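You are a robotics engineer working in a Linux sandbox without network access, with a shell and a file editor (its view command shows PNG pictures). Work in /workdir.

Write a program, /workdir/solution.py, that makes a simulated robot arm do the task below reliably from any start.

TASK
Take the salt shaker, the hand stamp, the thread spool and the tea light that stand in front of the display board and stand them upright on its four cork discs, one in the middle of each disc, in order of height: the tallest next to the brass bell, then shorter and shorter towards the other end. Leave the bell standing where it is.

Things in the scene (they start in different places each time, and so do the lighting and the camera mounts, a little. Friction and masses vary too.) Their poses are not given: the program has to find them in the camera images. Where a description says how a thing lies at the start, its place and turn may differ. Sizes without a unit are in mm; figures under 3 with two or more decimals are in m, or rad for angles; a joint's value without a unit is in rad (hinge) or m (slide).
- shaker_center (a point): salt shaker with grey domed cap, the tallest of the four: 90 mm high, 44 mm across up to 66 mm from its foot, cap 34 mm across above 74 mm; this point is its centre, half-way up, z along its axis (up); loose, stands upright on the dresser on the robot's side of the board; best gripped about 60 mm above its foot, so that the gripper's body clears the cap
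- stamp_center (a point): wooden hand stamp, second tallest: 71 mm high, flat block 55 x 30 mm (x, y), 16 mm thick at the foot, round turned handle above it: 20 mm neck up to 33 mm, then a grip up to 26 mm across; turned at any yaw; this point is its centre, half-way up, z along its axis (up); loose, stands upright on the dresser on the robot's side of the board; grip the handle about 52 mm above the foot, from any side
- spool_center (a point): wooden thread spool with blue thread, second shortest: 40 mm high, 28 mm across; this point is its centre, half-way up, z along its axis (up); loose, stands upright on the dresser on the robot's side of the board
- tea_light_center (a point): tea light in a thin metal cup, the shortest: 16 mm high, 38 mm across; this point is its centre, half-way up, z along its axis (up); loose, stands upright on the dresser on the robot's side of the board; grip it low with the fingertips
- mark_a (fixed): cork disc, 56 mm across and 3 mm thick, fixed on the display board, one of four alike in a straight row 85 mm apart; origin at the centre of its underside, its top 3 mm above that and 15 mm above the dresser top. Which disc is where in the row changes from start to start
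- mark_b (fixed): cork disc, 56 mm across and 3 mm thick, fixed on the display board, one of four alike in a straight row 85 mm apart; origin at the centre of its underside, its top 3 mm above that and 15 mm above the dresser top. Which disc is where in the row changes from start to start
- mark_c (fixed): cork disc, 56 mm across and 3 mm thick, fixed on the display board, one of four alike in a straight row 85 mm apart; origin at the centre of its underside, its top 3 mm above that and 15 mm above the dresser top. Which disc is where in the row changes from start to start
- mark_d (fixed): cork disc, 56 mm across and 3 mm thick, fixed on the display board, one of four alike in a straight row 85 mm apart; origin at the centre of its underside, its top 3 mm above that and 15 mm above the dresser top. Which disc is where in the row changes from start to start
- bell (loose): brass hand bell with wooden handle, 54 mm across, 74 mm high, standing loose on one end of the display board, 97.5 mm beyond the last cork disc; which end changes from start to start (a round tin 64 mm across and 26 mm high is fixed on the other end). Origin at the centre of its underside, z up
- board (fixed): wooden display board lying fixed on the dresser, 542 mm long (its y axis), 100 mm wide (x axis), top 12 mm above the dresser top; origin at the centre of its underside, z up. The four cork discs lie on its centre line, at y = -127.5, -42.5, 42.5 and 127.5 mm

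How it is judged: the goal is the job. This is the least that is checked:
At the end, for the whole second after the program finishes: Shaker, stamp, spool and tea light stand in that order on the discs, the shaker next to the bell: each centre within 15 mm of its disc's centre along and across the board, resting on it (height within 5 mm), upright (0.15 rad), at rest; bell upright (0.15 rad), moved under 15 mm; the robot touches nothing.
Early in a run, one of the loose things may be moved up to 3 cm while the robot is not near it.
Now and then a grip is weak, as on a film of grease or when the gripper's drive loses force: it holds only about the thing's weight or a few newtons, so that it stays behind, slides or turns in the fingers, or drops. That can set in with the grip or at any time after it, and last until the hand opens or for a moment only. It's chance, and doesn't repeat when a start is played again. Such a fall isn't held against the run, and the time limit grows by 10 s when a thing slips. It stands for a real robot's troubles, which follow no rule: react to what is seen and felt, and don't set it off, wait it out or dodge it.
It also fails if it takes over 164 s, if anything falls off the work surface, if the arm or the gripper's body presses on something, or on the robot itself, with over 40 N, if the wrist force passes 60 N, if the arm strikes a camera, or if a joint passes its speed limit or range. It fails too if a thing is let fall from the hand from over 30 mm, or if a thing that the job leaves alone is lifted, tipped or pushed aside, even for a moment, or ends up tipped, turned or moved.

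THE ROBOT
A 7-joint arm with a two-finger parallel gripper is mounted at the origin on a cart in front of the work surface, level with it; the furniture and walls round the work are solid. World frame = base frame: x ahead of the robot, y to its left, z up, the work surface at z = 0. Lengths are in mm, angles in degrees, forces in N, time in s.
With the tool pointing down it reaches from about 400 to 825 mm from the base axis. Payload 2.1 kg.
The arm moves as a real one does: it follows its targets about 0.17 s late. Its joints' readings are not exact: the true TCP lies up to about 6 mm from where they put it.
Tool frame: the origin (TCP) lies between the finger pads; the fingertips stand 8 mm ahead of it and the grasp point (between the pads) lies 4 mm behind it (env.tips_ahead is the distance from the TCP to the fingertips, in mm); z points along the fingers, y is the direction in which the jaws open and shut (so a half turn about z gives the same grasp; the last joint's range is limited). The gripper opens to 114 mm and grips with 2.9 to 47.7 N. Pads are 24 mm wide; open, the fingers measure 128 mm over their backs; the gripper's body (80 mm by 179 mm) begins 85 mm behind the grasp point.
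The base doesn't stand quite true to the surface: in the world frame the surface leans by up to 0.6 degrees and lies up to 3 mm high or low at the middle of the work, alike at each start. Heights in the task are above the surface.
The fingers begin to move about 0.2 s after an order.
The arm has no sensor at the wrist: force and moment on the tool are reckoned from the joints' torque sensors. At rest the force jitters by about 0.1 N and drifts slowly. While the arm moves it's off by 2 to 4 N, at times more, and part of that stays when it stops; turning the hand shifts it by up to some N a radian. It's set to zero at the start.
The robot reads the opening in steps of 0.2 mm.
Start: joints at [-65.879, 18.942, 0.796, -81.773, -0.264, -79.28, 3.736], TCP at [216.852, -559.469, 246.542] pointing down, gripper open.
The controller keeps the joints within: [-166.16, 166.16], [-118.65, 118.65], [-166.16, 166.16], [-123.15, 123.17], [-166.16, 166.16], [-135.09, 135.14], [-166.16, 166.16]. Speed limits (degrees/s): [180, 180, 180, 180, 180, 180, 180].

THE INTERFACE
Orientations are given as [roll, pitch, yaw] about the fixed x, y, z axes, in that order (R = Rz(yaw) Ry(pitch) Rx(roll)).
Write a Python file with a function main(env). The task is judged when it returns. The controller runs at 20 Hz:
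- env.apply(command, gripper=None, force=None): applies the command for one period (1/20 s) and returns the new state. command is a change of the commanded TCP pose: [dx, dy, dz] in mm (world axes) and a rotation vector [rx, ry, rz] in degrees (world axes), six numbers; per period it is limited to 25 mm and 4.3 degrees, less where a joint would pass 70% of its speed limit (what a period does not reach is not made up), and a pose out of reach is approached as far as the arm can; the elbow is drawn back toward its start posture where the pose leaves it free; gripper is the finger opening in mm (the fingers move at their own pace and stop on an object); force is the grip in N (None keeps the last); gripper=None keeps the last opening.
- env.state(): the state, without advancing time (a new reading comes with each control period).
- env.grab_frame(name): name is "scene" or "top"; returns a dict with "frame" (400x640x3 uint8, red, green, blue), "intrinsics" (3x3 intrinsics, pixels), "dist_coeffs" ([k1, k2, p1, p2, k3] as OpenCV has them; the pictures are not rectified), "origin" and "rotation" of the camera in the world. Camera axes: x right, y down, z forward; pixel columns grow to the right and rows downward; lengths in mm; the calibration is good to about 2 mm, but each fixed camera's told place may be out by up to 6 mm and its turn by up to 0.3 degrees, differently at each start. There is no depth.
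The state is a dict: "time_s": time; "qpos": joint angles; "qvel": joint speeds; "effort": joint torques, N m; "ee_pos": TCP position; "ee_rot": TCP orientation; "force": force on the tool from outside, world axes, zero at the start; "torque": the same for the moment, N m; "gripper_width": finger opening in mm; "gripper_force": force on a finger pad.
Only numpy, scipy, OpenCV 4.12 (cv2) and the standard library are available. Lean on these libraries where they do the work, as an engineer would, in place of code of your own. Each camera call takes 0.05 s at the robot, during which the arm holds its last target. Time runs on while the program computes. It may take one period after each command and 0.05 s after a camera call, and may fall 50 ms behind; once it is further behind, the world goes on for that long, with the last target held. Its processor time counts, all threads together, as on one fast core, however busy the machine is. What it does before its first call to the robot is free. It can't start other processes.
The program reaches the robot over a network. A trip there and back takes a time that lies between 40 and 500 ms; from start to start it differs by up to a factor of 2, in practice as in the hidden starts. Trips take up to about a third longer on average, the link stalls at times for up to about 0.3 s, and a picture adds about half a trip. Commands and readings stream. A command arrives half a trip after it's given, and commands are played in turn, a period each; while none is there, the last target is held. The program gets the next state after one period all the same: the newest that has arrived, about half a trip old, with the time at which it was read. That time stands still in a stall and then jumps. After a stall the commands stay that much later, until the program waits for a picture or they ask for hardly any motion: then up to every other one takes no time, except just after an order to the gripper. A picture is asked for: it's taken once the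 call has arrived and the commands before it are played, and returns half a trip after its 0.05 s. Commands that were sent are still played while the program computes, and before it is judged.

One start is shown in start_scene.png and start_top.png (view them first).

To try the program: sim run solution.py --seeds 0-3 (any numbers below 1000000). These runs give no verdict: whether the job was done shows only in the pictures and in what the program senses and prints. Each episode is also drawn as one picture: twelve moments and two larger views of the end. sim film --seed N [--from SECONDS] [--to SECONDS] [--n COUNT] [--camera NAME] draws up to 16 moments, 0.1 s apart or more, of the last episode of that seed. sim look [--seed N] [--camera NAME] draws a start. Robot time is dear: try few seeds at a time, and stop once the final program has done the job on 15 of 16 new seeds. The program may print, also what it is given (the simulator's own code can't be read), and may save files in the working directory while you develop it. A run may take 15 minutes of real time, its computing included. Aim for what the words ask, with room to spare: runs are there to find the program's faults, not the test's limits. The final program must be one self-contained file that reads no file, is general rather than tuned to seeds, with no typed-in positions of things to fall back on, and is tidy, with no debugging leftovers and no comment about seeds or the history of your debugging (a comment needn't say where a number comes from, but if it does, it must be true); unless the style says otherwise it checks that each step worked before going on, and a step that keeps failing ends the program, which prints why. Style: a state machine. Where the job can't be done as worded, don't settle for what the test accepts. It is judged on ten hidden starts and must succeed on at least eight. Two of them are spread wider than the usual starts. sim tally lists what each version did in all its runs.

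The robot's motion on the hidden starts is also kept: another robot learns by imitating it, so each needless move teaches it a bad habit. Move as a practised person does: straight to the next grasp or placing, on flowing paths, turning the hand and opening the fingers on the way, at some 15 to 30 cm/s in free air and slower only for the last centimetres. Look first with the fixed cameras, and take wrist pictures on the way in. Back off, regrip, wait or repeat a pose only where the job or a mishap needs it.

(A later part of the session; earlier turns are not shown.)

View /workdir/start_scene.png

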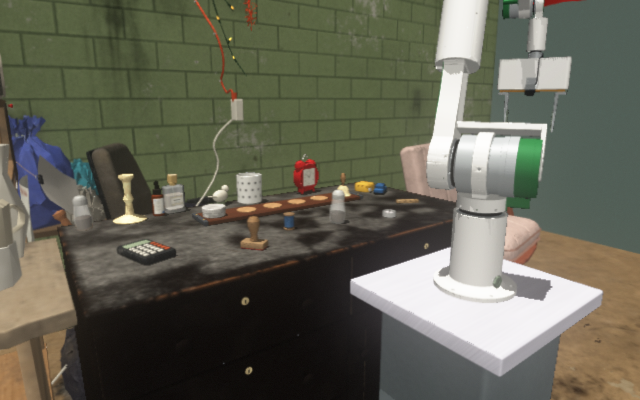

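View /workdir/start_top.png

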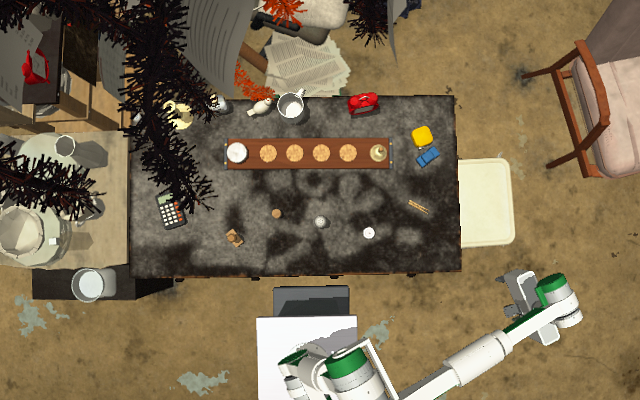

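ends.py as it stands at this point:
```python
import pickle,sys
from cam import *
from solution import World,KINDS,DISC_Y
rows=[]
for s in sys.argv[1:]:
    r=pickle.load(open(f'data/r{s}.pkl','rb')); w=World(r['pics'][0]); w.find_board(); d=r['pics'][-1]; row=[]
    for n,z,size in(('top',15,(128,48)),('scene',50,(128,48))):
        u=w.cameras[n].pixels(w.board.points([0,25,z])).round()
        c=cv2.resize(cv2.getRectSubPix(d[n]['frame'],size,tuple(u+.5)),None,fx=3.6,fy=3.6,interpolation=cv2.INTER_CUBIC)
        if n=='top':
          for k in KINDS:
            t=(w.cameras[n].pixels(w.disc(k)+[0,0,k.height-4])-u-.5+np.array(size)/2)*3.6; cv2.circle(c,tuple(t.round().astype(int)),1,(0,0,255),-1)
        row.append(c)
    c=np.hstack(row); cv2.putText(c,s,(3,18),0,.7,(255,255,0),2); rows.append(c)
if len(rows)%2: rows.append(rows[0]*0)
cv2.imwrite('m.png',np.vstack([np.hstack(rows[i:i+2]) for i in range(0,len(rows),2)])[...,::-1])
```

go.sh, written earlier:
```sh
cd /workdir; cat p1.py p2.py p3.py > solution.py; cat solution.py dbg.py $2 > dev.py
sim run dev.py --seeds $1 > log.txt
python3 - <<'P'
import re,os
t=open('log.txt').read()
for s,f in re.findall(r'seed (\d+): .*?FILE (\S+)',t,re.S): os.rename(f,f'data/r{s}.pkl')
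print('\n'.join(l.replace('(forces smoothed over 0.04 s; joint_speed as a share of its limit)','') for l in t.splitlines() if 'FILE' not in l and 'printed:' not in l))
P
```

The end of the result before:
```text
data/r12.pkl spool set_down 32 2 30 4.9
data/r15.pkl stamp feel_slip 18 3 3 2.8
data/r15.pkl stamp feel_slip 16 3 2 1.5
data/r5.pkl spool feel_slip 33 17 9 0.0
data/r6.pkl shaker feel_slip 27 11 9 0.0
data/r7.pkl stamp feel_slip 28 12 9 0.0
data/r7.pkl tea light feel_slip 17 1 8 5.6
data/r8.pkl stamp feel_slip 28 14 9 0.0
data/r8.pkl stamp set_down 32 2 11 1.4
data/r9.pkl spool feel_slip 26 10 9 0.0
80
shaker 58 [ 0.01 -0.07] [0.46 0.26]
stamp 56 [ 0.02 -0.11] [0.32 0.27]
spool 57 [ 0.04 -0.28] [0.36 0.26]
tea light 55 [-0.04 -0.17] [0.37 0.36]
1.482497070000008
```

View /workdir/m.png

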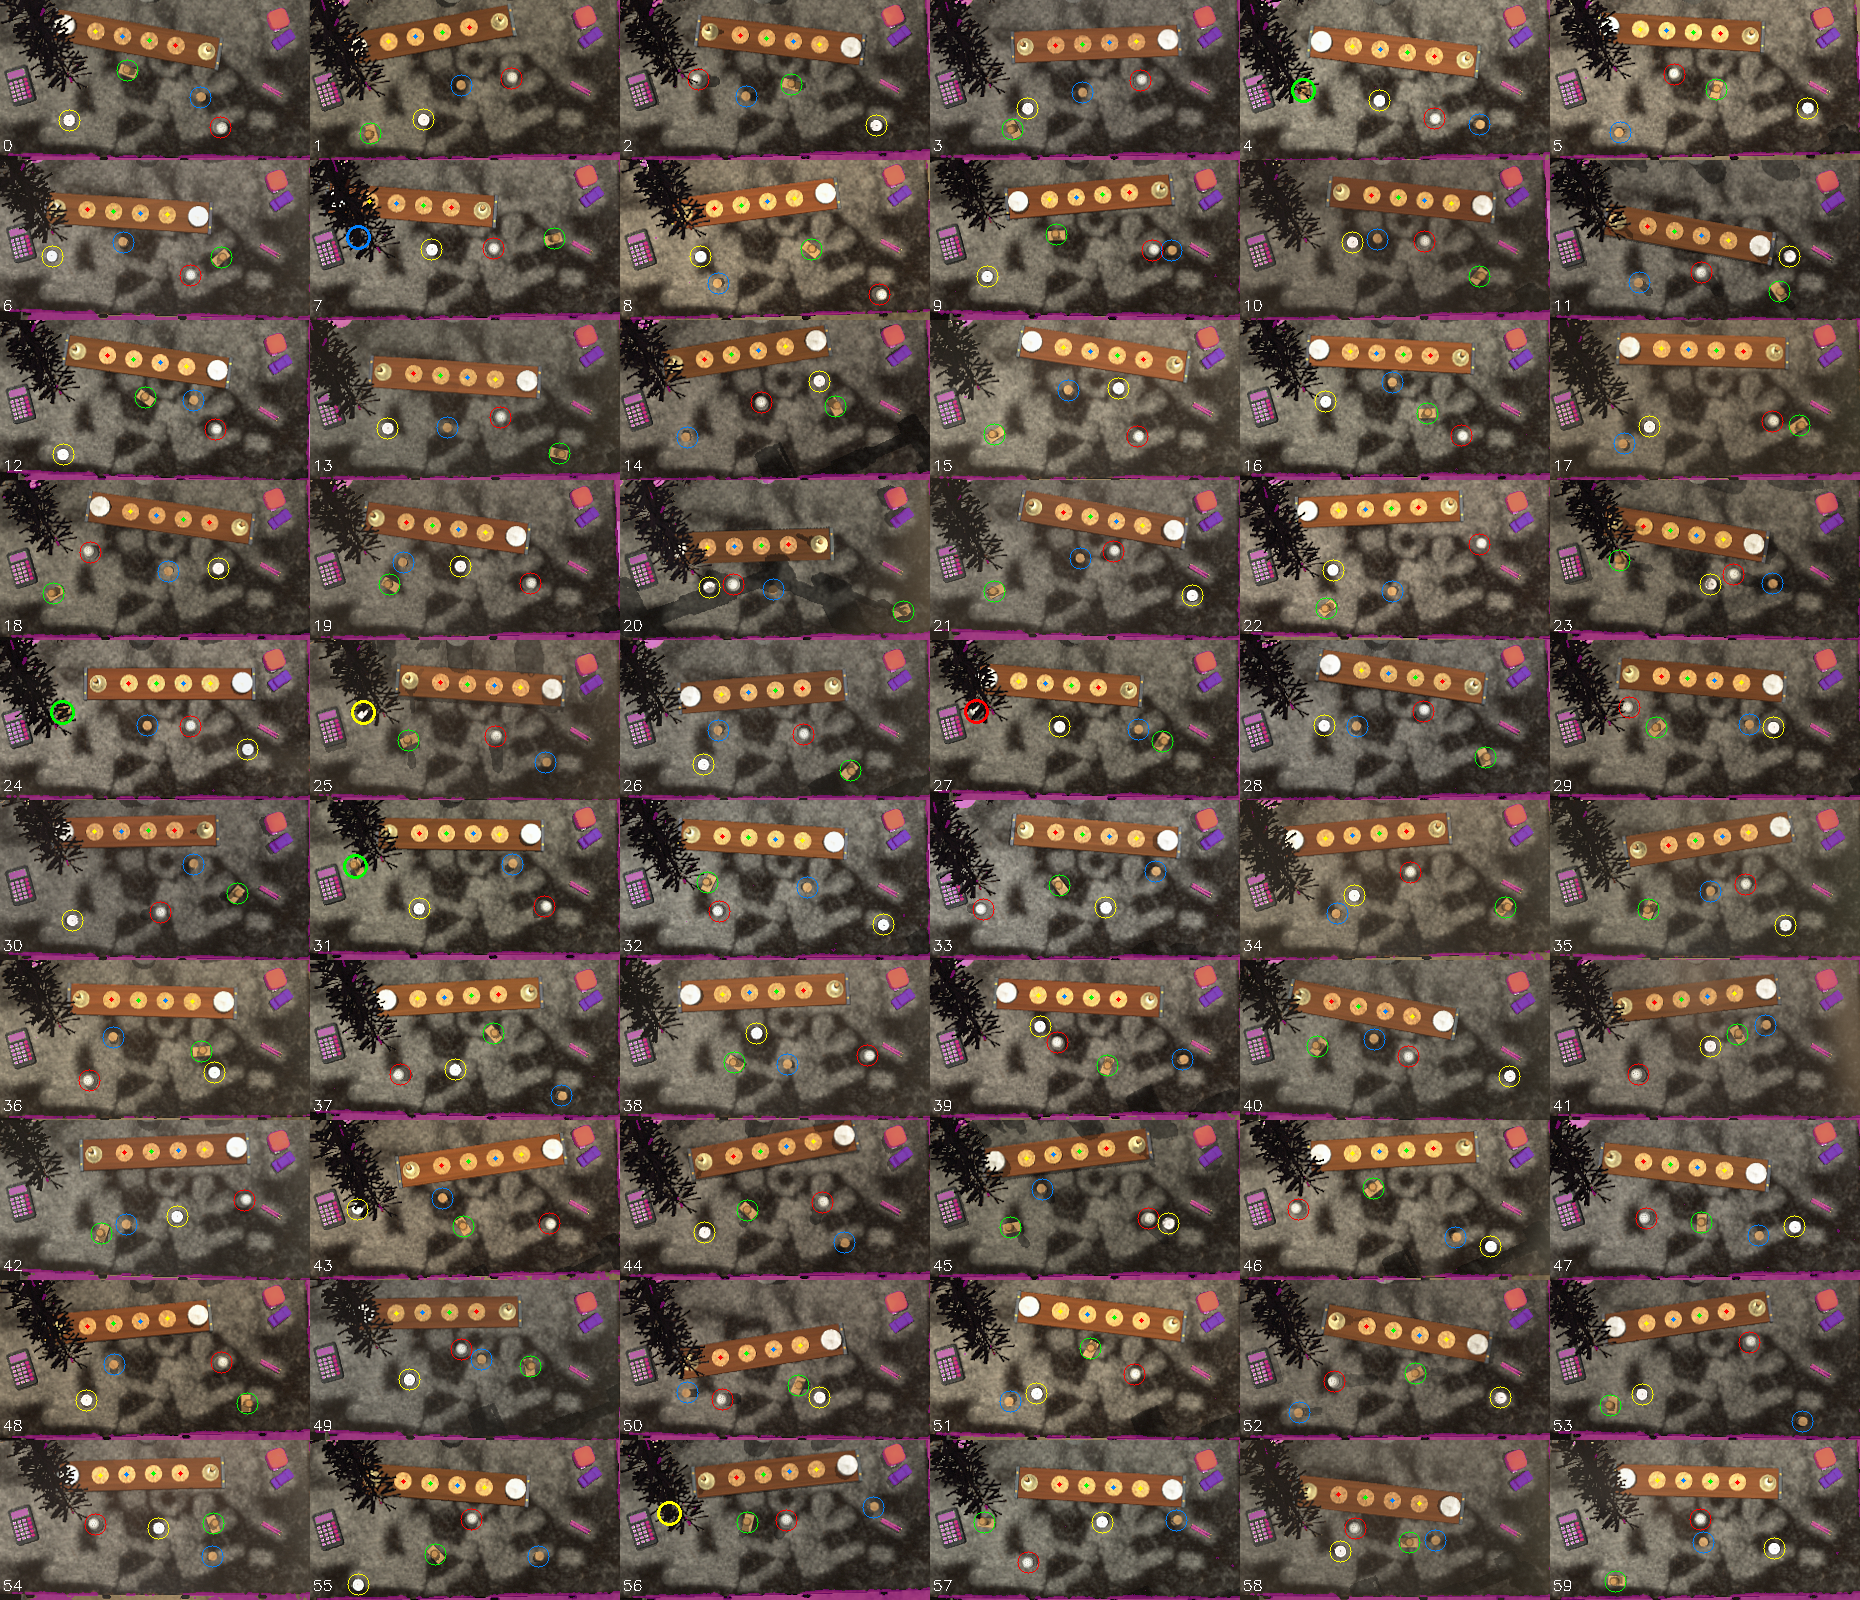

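```bash
cd /workdir; cat > short.py <<'E'
import sys,re
for l in sys.stdin:
    if 'drawn' in l: continue
    l=re.sub(r' \w\w\w:(WELL|HIDD)/\w+\[0\. 0\.\]','',l); print(l.rstrip()[:210])
E
bash go.sh 7,9,11,20,27,45,55,56 | python3 short.py; python3 ends.py 7 9 11 20 27 45 55 56
```

View /workdir/m.png

```text
seed 7: stopped at 9.39 s: the program stopped with an error, or used up its computing time (9.39 s, 1.61 s of it while the program computed)
  peaks : {'wrist_N': 3.78, 'joint_speed': 0.15}
    Traceback (most recent call last):
      File "/workdir/dev.py", line 1318, in main
        if cur[0]=='release': print('%.1f'%r.state['time_s'],job.kind.name,'w %.1f/%.1f'%(job.held_width,r.width),'dz %.1f tgt %.1f push %.1f'%(r.pose.p[2]-job.placing.p[2],r.target.p[2]-job.placing.p[2],r.push
                                                                                          ^^^^^^^^^^^^^^
    AttributeError: 'Job' object has no attribute 'held_width'
      look t=4.6 hand=s cal[-1. -3.]
    final ts[-132.7 -127.4] ? s[-104.2  117.5] t[-153.8 -192.9]
seed 9: stopped at 8.93 s: the program stopped with an error, or used up its computing time (8.93 s, 1.73 s of it while the program computed)
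  peaks : {'wrist_N': 3.55, 'joint_speed': 0.16}
    Traceback (most recent call last):
      File "/workdir/dev.py", line 1318, in main
        if cur[0]=='release': print('%.1f'%r.state['time_s'],job.kind.name,'w %.1f/%.1f'%(job.held_width,r.width),'dz %.1f tgt %.1f push %.1f'%(r.pose.p[2]-job.placing.p[2],r.target.p[2]-job.placing.p[2],r.push
                                                                                          ^^^^^^^^^^^^^^
    AttributeError: 'Job' object has no attribute 'held_width'
      look t=4.3 hand=ts cal[-3.1 -3.8] sta:WELL/ts[-12.8  19.8]
    final ts[-185.2  -71.8] ts[-143.6  164.4] s[-165.7 -302.9] ts[-246.6  194.5]
seed 11: stopped at 9.39 s: the program stopped with an error, or used up its computing time (9.39 s, 1.53 s of it while the program computed)
  peaks : {'wrist_N': 3.22, 'joint_speed': 0.37}
    Traceback (most recent call last):
      File "/workdir/dev.py", line 1318, in main
        if cur[0]=='release': print('%.1f'%r.state['time_s'],job.kind.name,'w %.1f/%.1f'%(job.held_width,r.width),'dz %.1f tgt %.1f push %.1f'%(r.pose.p[2]-job.placing.p[2],r.target.p[2]-job.placing.p[2],r.push
                                                                                          ^^^^^^^^^^^^^^
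    AttributeError: 'Job' object has no attribute 'held_width'
      look t=4.3 hand=ts cal[ 2.1 -1.3] sta:ROUG/s[  6.1 -20.8]
    final ts[-144.  -170.5] s[-176.8 -344.6] ts[-147.   188.8] ts[ -46.2 -192.1]
seed 20: stopped at 8.93 s: the program stopped with an error, or used up its computing time (8.93 s, 1.45 s of it while the program computed)
  peaks : {'wrist_N': 3.8, 'joint_speed': 0.2}
    Traceback (most recent call last):
      File "/workdir/dev.py", line 1318, in main
        if cur[0]=='release': print('%.1f'%r.state['time_s'],job.kind.name,'w %.1f/%.1f'%(job.held_width,r.width),'dz %.1f tgt %.1f push %.1f'%(r.pose.p[2]-job.placing.p[2],r.target.p[2]-job.placing.p[2],r.push
                                                                                          ^^^^^^^^^^^^^^
    AttributeError: 'Job' object has no attribute 'held_width'
      look t=5.0 hand=ts cal[3.2 1. ] sta:WELL/t[-18.3 -10. ]
    final s[-124.7  175.4] t[-234.7 -449.6] s[-138.7 -120.5] ts[-127.1   -3. ]
seed 27: stopped at 9.14 s: the program stopped with an error, or used up its computing time (9.14 s, 1.48 s of it while the program computed)
  peaks : {'wrist_N': 4.29, 'joint_speed': 0.18}
    Traceback (most recent call last):
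      File "/workdir/dev.py", line 1318, in main
        if cur[0]=='release': print('%.1f'%r.state['time_s'],job.kind.name,'w %.1f/%.1f'%(job.held_width,r.width),'dz %.1f tgt %.1f push %.1f'%(r.pose.p[2]-job.placing.p[2],r.target.p[2]-job.placing.p[2],r.push
                                                                                          ^^^^^^^^^^^^^^
    AttributeError: 'Job' object has no attribute 'held_width'
      look t=4.7 hand=ts cal[-4.1 -4.2]
    final s[-87.6 378.7] s[-172.6 -291.3] s[-142.9 -296.7] ts[-143.1 -134.6]
seed 45: stopped at 9.77 s: the program stopped with an error, or used up its computing time (9.77 s, 1.49 s of it while the program computed)
  peaks : {'wrist_N': 1.39, 'joint_speed': 0.19}
    Traceback (most recent call last):
      File "/workdir/dev.py", line 1318, in main
        if cur[0]=='release': print('%.1f'%r.state['time_s'],job.kind.name,'w %.1f/%.1f'%(job.held_width,r.width),'dz %.1f tgt %.1f push %.1f'%(r.pose.p[2]-job.placing.p[2],r.target.p[2]-job.placing.p[2],r.push
                                                                                          ^^^^^^^^^^^^^^
    AttributeError: 'Job' object has no attribute 'held_width'
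      look t=6.0 hand=ts cal[-2.6 -6.2] tea:WELL/ts[ -5.2 -27.8]
    final ts[-225.8 -125.9] s[-237.9  215.6] s[-105.3   34. ] ts[-216.8 -474.2]
seed 55: stopped at 8.58 s: the program stopped with an error, or used up its computing time (8.58 s, 1.53 s of it while the program computed)
  peaks : {'wrist_N': 2.41, 'joint_speed': 0.18}
    Traceback (most recent call last):
      File "/workdir/dev.py", line 1318, in main
        if cur[0]=='release': print('%.1f'%r.state['time_s'],job.kind.name,'w %.1f/%.1f'%(job.held_width,r.width),'dz %.1f tgt %.1f push %.1f'%(r.pose.p[2]-job.placing.p[2],r.target.p[2]-job.placing.p[2],r.push
                                                                                          ^^^^^^^^^^^^^^
    AttributeError: 'Job' object has no attribute 'held_width'
      look t=4.2 hand=ts cal[-0.9 -3.5] sta:WELL/ts[-3.9 17.9]
    final ts[-129.  -213.1] ts[-227.9    2.8] s[-224.1 -251.2] ts[-296.8  397.6]
seed 56: stopped at 8.94 s: the program stopped with an error, or used up its computing time (8.94 s, 1.67 s of it while the program computed)
  peaks : {'wrist_N': 3.79, 'joint_speed': 0.34}
    Traceback (most recent call last):
      File "/workdir/dev.py", line 1318, in main
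        if cur[0]=='release': print('%.1f'%r.state['time_s'],job.kind.name,'w %.1f/%.1f'%(job.held_width,r.width),'dz %.1f tgt %.1f push %.1f'%(r.pose.p[2]-job.placing.p[2],r.target.p[2]-job.placing.p[2],r.push
                                                                                          ^^^^^^^^^^^^^^
    AttributeError: 'Job' object has no attribute 'held_width'
      look t=4.7 hand=ts cal[-5.7 -1.5] sta:WELL/ts[ -0.3 -24.6]
    final ts[-142.9 -152.7] ts[-151.9   27.8] s[-121.1 -260. ] s[-126.7  472.5]
8 run
```

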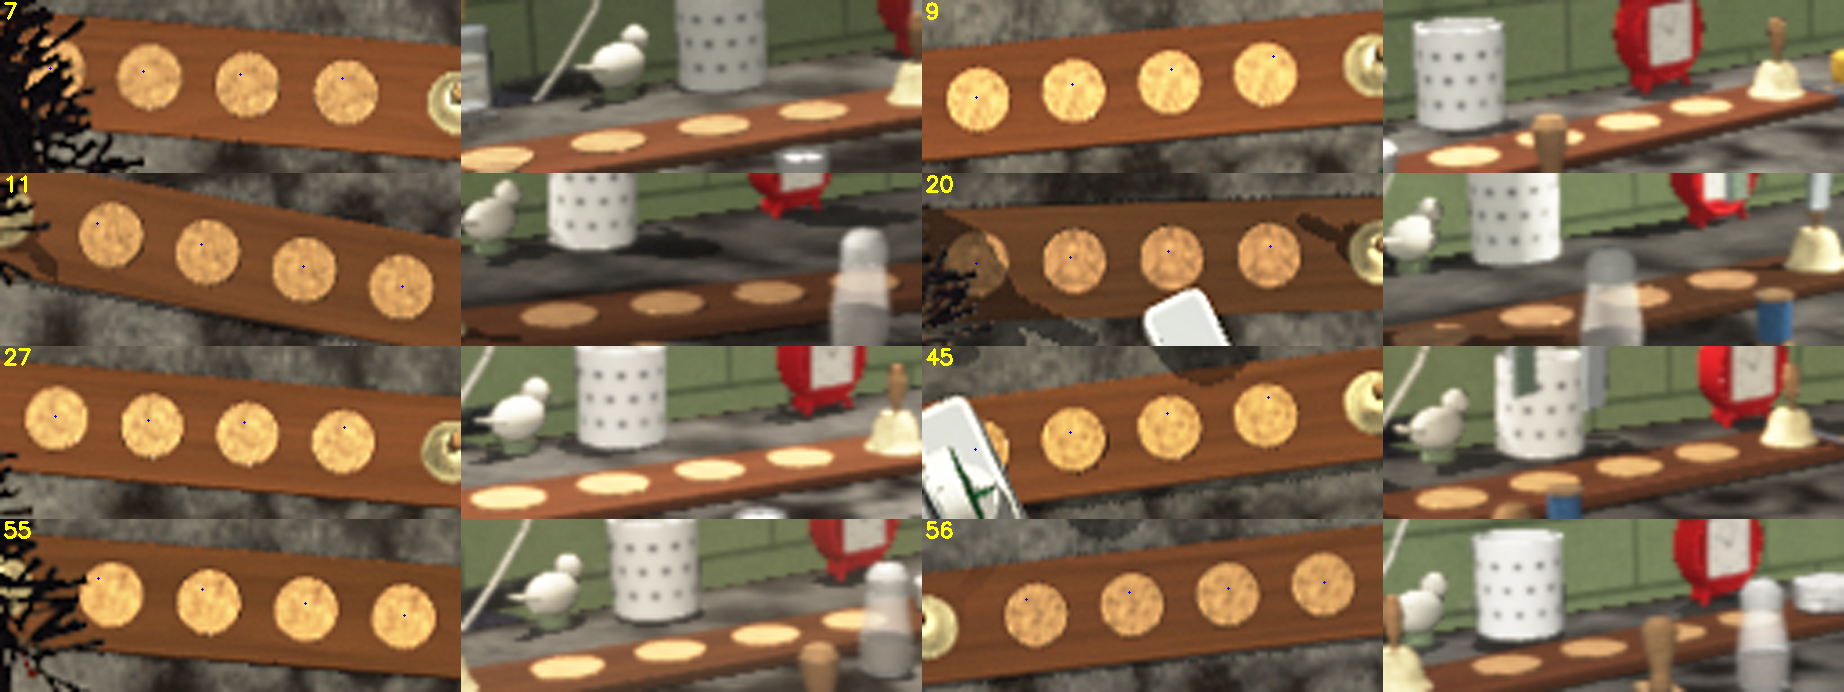

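```bash
cd /workdir; sed -i 's/job.held_width/job.robot.held_width/' dbg.py hook.py; bash go.sh 7 | python3 short.py; grep -q "seed 7: ran" log.txt && bash go.sh 9,11,20,27,45,55,56 | python3 short.py; python3 ends.py 7 9 11 20 27 45 55 56
```

View /workdir/m.png

```text
seed 7: ran (30.72 s, 2.68 s of it while the program computed)
  peaks : {'wrist_N': 8.11, 'joint_speed': 0.33}
      look t=4.5 hand=s cal[-1.1 -3. ]
    9.2 stamp w 25.1/25.1 dz -0.4 tgt -2.2 push 3.2  look t=9.7 hand=ts cal[ 3.2 -2.3] tea:WELL/ts[23.  8.]
    14.7 shaker w 36.3/36.3 dz -0.0 tgt -2.2 push 4.0  look t=15.3 hand=ts cal[-0.9  0.1]
    20.4 spool w 27.7/27.7 dz 0.5 tgt -2.2 push 3.1  look t=20.9 hand=ts cal[ 0.5 -0.2]
    25.8 tea light w 36.7/36.7 dz 0.2 tgt -2.2 push 3.8  look t=26.3 hand=s cal[-0.1 -0.2]
      look t=29.0 hand=ts cal[0.4 0.1]
    final ts[-2.1  1.9] ts[-1.4  2.7] s[-0.3  1.1] s[-3.8  5.8]
1 run
seed 9: ran (30.25 s, 2.39 s of it while the program computed)
  peaks : {'wrist_N': 6.9, 'joint_speed': 0.2}
      look t=4.3 hand=ts cal[-3.2 -3.9] sta:WELL/ts[-12.7  19.7]
    8.9 spool w 27.7/27.7 dz -0.3 tgt -2.2 push 4.3  look t=9.3 hand=ts cal[ 0.3 -0.5]
    14.5 shaker w 36.3/36.3 dz -0.0 tgt -2.2 push 3.3  look t=14.9 hand=ts cal[-0.4 -0.1]
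    19.6 stamp w 25.5/25.5 dz -0.1 tgt -2.2 push 3.8  look t=20.1 hand=ts cal[-0.1 -0.1]
    25.8 tea light w 36.9/36.9 dz -0.6 tgt -2.2 push 3.7  look t=26.2 hand=ts cal[ 0.2 -0.2]
      look t=28.6 hand=ts cal[0. 0.]
    final t[1.2 1.6] ts[1.9 0.4] s[2.3 0.2] ts[0.5 1.7]
seed 11: ran (30.27 s, 2.71 s of it while the program computed)
  peaks : {'wrist_N': 12.1, 'joint_speed': 0.37}
      look t=4.3 hand=ts cal[ 2.1 -1.3] sta:ROUG/s[  6.2 -20.9]
    9.3 stamp w 25.5/25.5 dz 0.0 tgt -2.2 push 5.4  look t=9.8 hand=ts cal[ 1.3 -1.4]
    14.5 shaker w 35.7/35.7 dz 0.1 tgt -2.2 push 4.6  look t=15.0 hand=ts cal[ 0.9 -1. ]
    20.1 spool w 27.7/27.7 dz -0.2 tgt -2.2 push 3.3  look t=20.7 hand=ts cal[ 0.1 -0.3]
    26.0 tea light w 37.1/37.1 dz -0.7 tgt -2.2 push 4.2  look t=26.6 hand=ts cal[-0.1 -0.1]
      look t=28.6 hand=ts cal[0. 0.]
    final ts[-4.4 -0.6] s[-16.9  11.6] s[-0.6  2.7] s[-0.3  2.3]
seed 20: ran (40.13 s, 4.23 s of it while the program computed)
  peaks : {'wrist_N': 8.67, 'joint_speed': 0.22}
      look t=5.0 hand=ts cal[3.2 1.1] sta:WELL/t[-18.3 -10. ]
    8.8 spool w 27.7/27.7 dz -0.3 tgt -2.2 push 3.0  look t=9.3 hand=ts cal[ 0.2 -0.8]
    14.0 shaker w 36.1/36.1 dz -0.1 tgt -2.2 push 4.2  look t=14.6 hand=ts cal[-0.5  0.1]
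    21.8 stamp w 24.9/24.3 dz -1.3 tgt -2.2 push 3.0  look t=22.3 hand=ts cal[-0.   0.2]
    26.9 tea light w 36.7/36.7 dz -0.5 tgt -2.2 push 3.1  look t=27.4 hand=ts cal[ 0.2 -0.4] sta:ROUG/s[1.1 8.4]
    27.4 >> step_aside stamp w 59.2 [566.7 216.1  23.5]
      look t=29.9 hand=ts cal[ 0.2 -0.1]
    29.9 >> search stamp w 56.1 [350.6 248.9 140. ]
      find_again stamp ROUGHLY [571.1  53.2  15.6] axis [0. 0. 1.] ['scene'] 1.4s
    35.8 stamp w 24.9/24.9 dz -1.8 tgt -3.6 push 3.5  look t=36.3 hand=ts cal[-0.1  0.1]
      look t=38.5 hand=ts cal[-0.1  0. ]
    final ts[ 0.1 -3.7] s[-3.1  0.7] s[-0.8  2.5] s[-1.8  1.8]
seed 27: ran (38.39 s, 3.06 s of it while the program computed)
  peaks : {'wrist_N': 11.38, 'joint_speed': 0.37}
      look t=4.6 hand=ts cal[-4.1 -4.2]
    9.0 stamp w 24.7/24.7 dz -0.5 tgt -2.2 push 3.6  look t=9.7 hand=ts cal[ 1.6 -1.5]
    15.6 shaker w 36.7/36.7 dz -0.1 tgt -2.2 push 4.8  look t=16.2 hand=ts cal[-0.1 -0.5]
    21.8 spool w 27.7/27.7 dz 0.0 tgt -2.2 push 3.7  look t=22.5 hand=ts cal[ 0.4 -0.4]
    25.6 >> put_back tea light w 36.1 [492.9  75.7  15.5]
    26.1 >> note_drop tea light w 0.4 [496.6  76.8  36. ]
    26.1 >> step_aside tea light w 0.4 [496.6  76.8  36. ]
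      look t=28.7 hand=ts cal[ 0.3 -0.1]
    28.7 >> search tea light w 67.9 [334.9 268.7 140. ]
      find_again tea light WELL [493.5  76.    0.8] axis [0. 0. 1.] ['top', 'scene'] 0.1s
    33.4 tea light w 35.9/35.9 dz 0.2 tgt -2.2 push 3.9  look t=34.0 hand=ts cal[ 0.2 -0.2]
      look t=36.7 hand=ts cal[-0.1 -0. ]
    final t[ 1.7 -1.3] s[0.1 1. ] s[-14.2  10.4] ts[0.  2.4]
seed 45: ran (34.61 s, 2.37 s of it while the program computed)
  peaks : {'wrist_N': 6.63, 'joint_speed': 0.2}
      look t=6.0 hand=ts cal[-2.6 -6.2] tea:WELL/ts[ -5.1 -27.7]
    9.7 spool w 27.7/27.7 dz -1.0 tgt -2.2 push 3.1  look t=10.4 hand=ts cal[-0.5 -0.4]
    16.0 shaker w 36.3/36.3 dz -0.0 tgt -2.2 push 3.7  look t=16.6 hand=ts cal[-0.7  0. ]
    22.3 stamp w 25.3/25.3 dz -0.4 tgt -2.2 push 3.6  look t=23.0 hand=ts cal[-0.3  0.1]
    29.7 tea light w 36.3/36.3 dz -0.3 tgt -2.2 push 3.5  look t=30.3 hand=ts cal[ 0.4 -0.4]
      look t=33.0 hand=ts cal[-0.   0.1]
    final ts[3.5 3.7] ts[4.1 1.2] s[-1.1  2.1] ts[-0.4  3.6]
seed 55: ran (31.17 s, 2.36 s of it while the program computed)
  peaks : {'wrist_N': 8.3, 'joint_speed': 0.24}
      look t=4.2 hand=ts cal[-0.9 -3.5] sta:WELL/ts[-4.2 17.5]
    8.5 spool w 27.7/27.7 dz -0.4 tgt -2.2 push 4.8  look t=9.0 hand=ts cal[ 1.  -1.6] sha:WELL/ts[-1.6 -0.3]
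    14.1 shaker w 36.5/36.5 dz 0.0 tgt -2.2 push 3.4  look t=14.8 hand=ts cal[ 0.9 -0.9]
    19.8 stamp w 25.1/25.1 dz 0.2 tgt -2.2 push 3.0  look t=20.3 hand=ts cal[ 0.1 -0. ]
    26.7 tea light w 36.7/36.7 dz -1.2 tgt -2.2 push 4.5  look t=27.2 hand=ts cal[-0.2  0.2]
      look t=29.5 hand=ts cal[-0.2  0. ]
    final ts[-0.2 -1.5] s[-5.   4.1] s[0.5 0.8] ts[3.1 0. ]
seed 56: ran (31.72 s, 2.79 s of it while the program computed)
  peaks : {'wrist_N': 9.44, 'joint_speed': 0.34}
      look t=4.6 hand=ts cal[-5.7 -1.5] sta:WELL/ts[ -0.3 -24.6]
    8.8 spool w 27.7/27.7 dz -0.0 tgt -2.2 push 4.8  look t=9.4 hand=ts cal[-0.1 -0.2]
    14.2 shaker w 36.5/36.5 dz 0.1 tgt -2.2 push 3.3  look t=14.8 hand=ts cal[ 0.4 -0.3]
    19.5 stamp w 25.3/25.3 dz 0.1 tgt -2.2 push 3.1  look t=20.1 hand=ts cal[ 0.1 -0.2]
    26.8 tea light w 36.7/36.7 dz -0.1 tgt -2.2 push 3.2  look t=27.4 hand=ts cal[0.  0.1]
      look t=30.1 hand=ts cal[0.  0.1]
    final ts[1.1 0.9] s[0.7 1. ] s[-1.2  1.7] ts[2.8 1. ]
7 run
```

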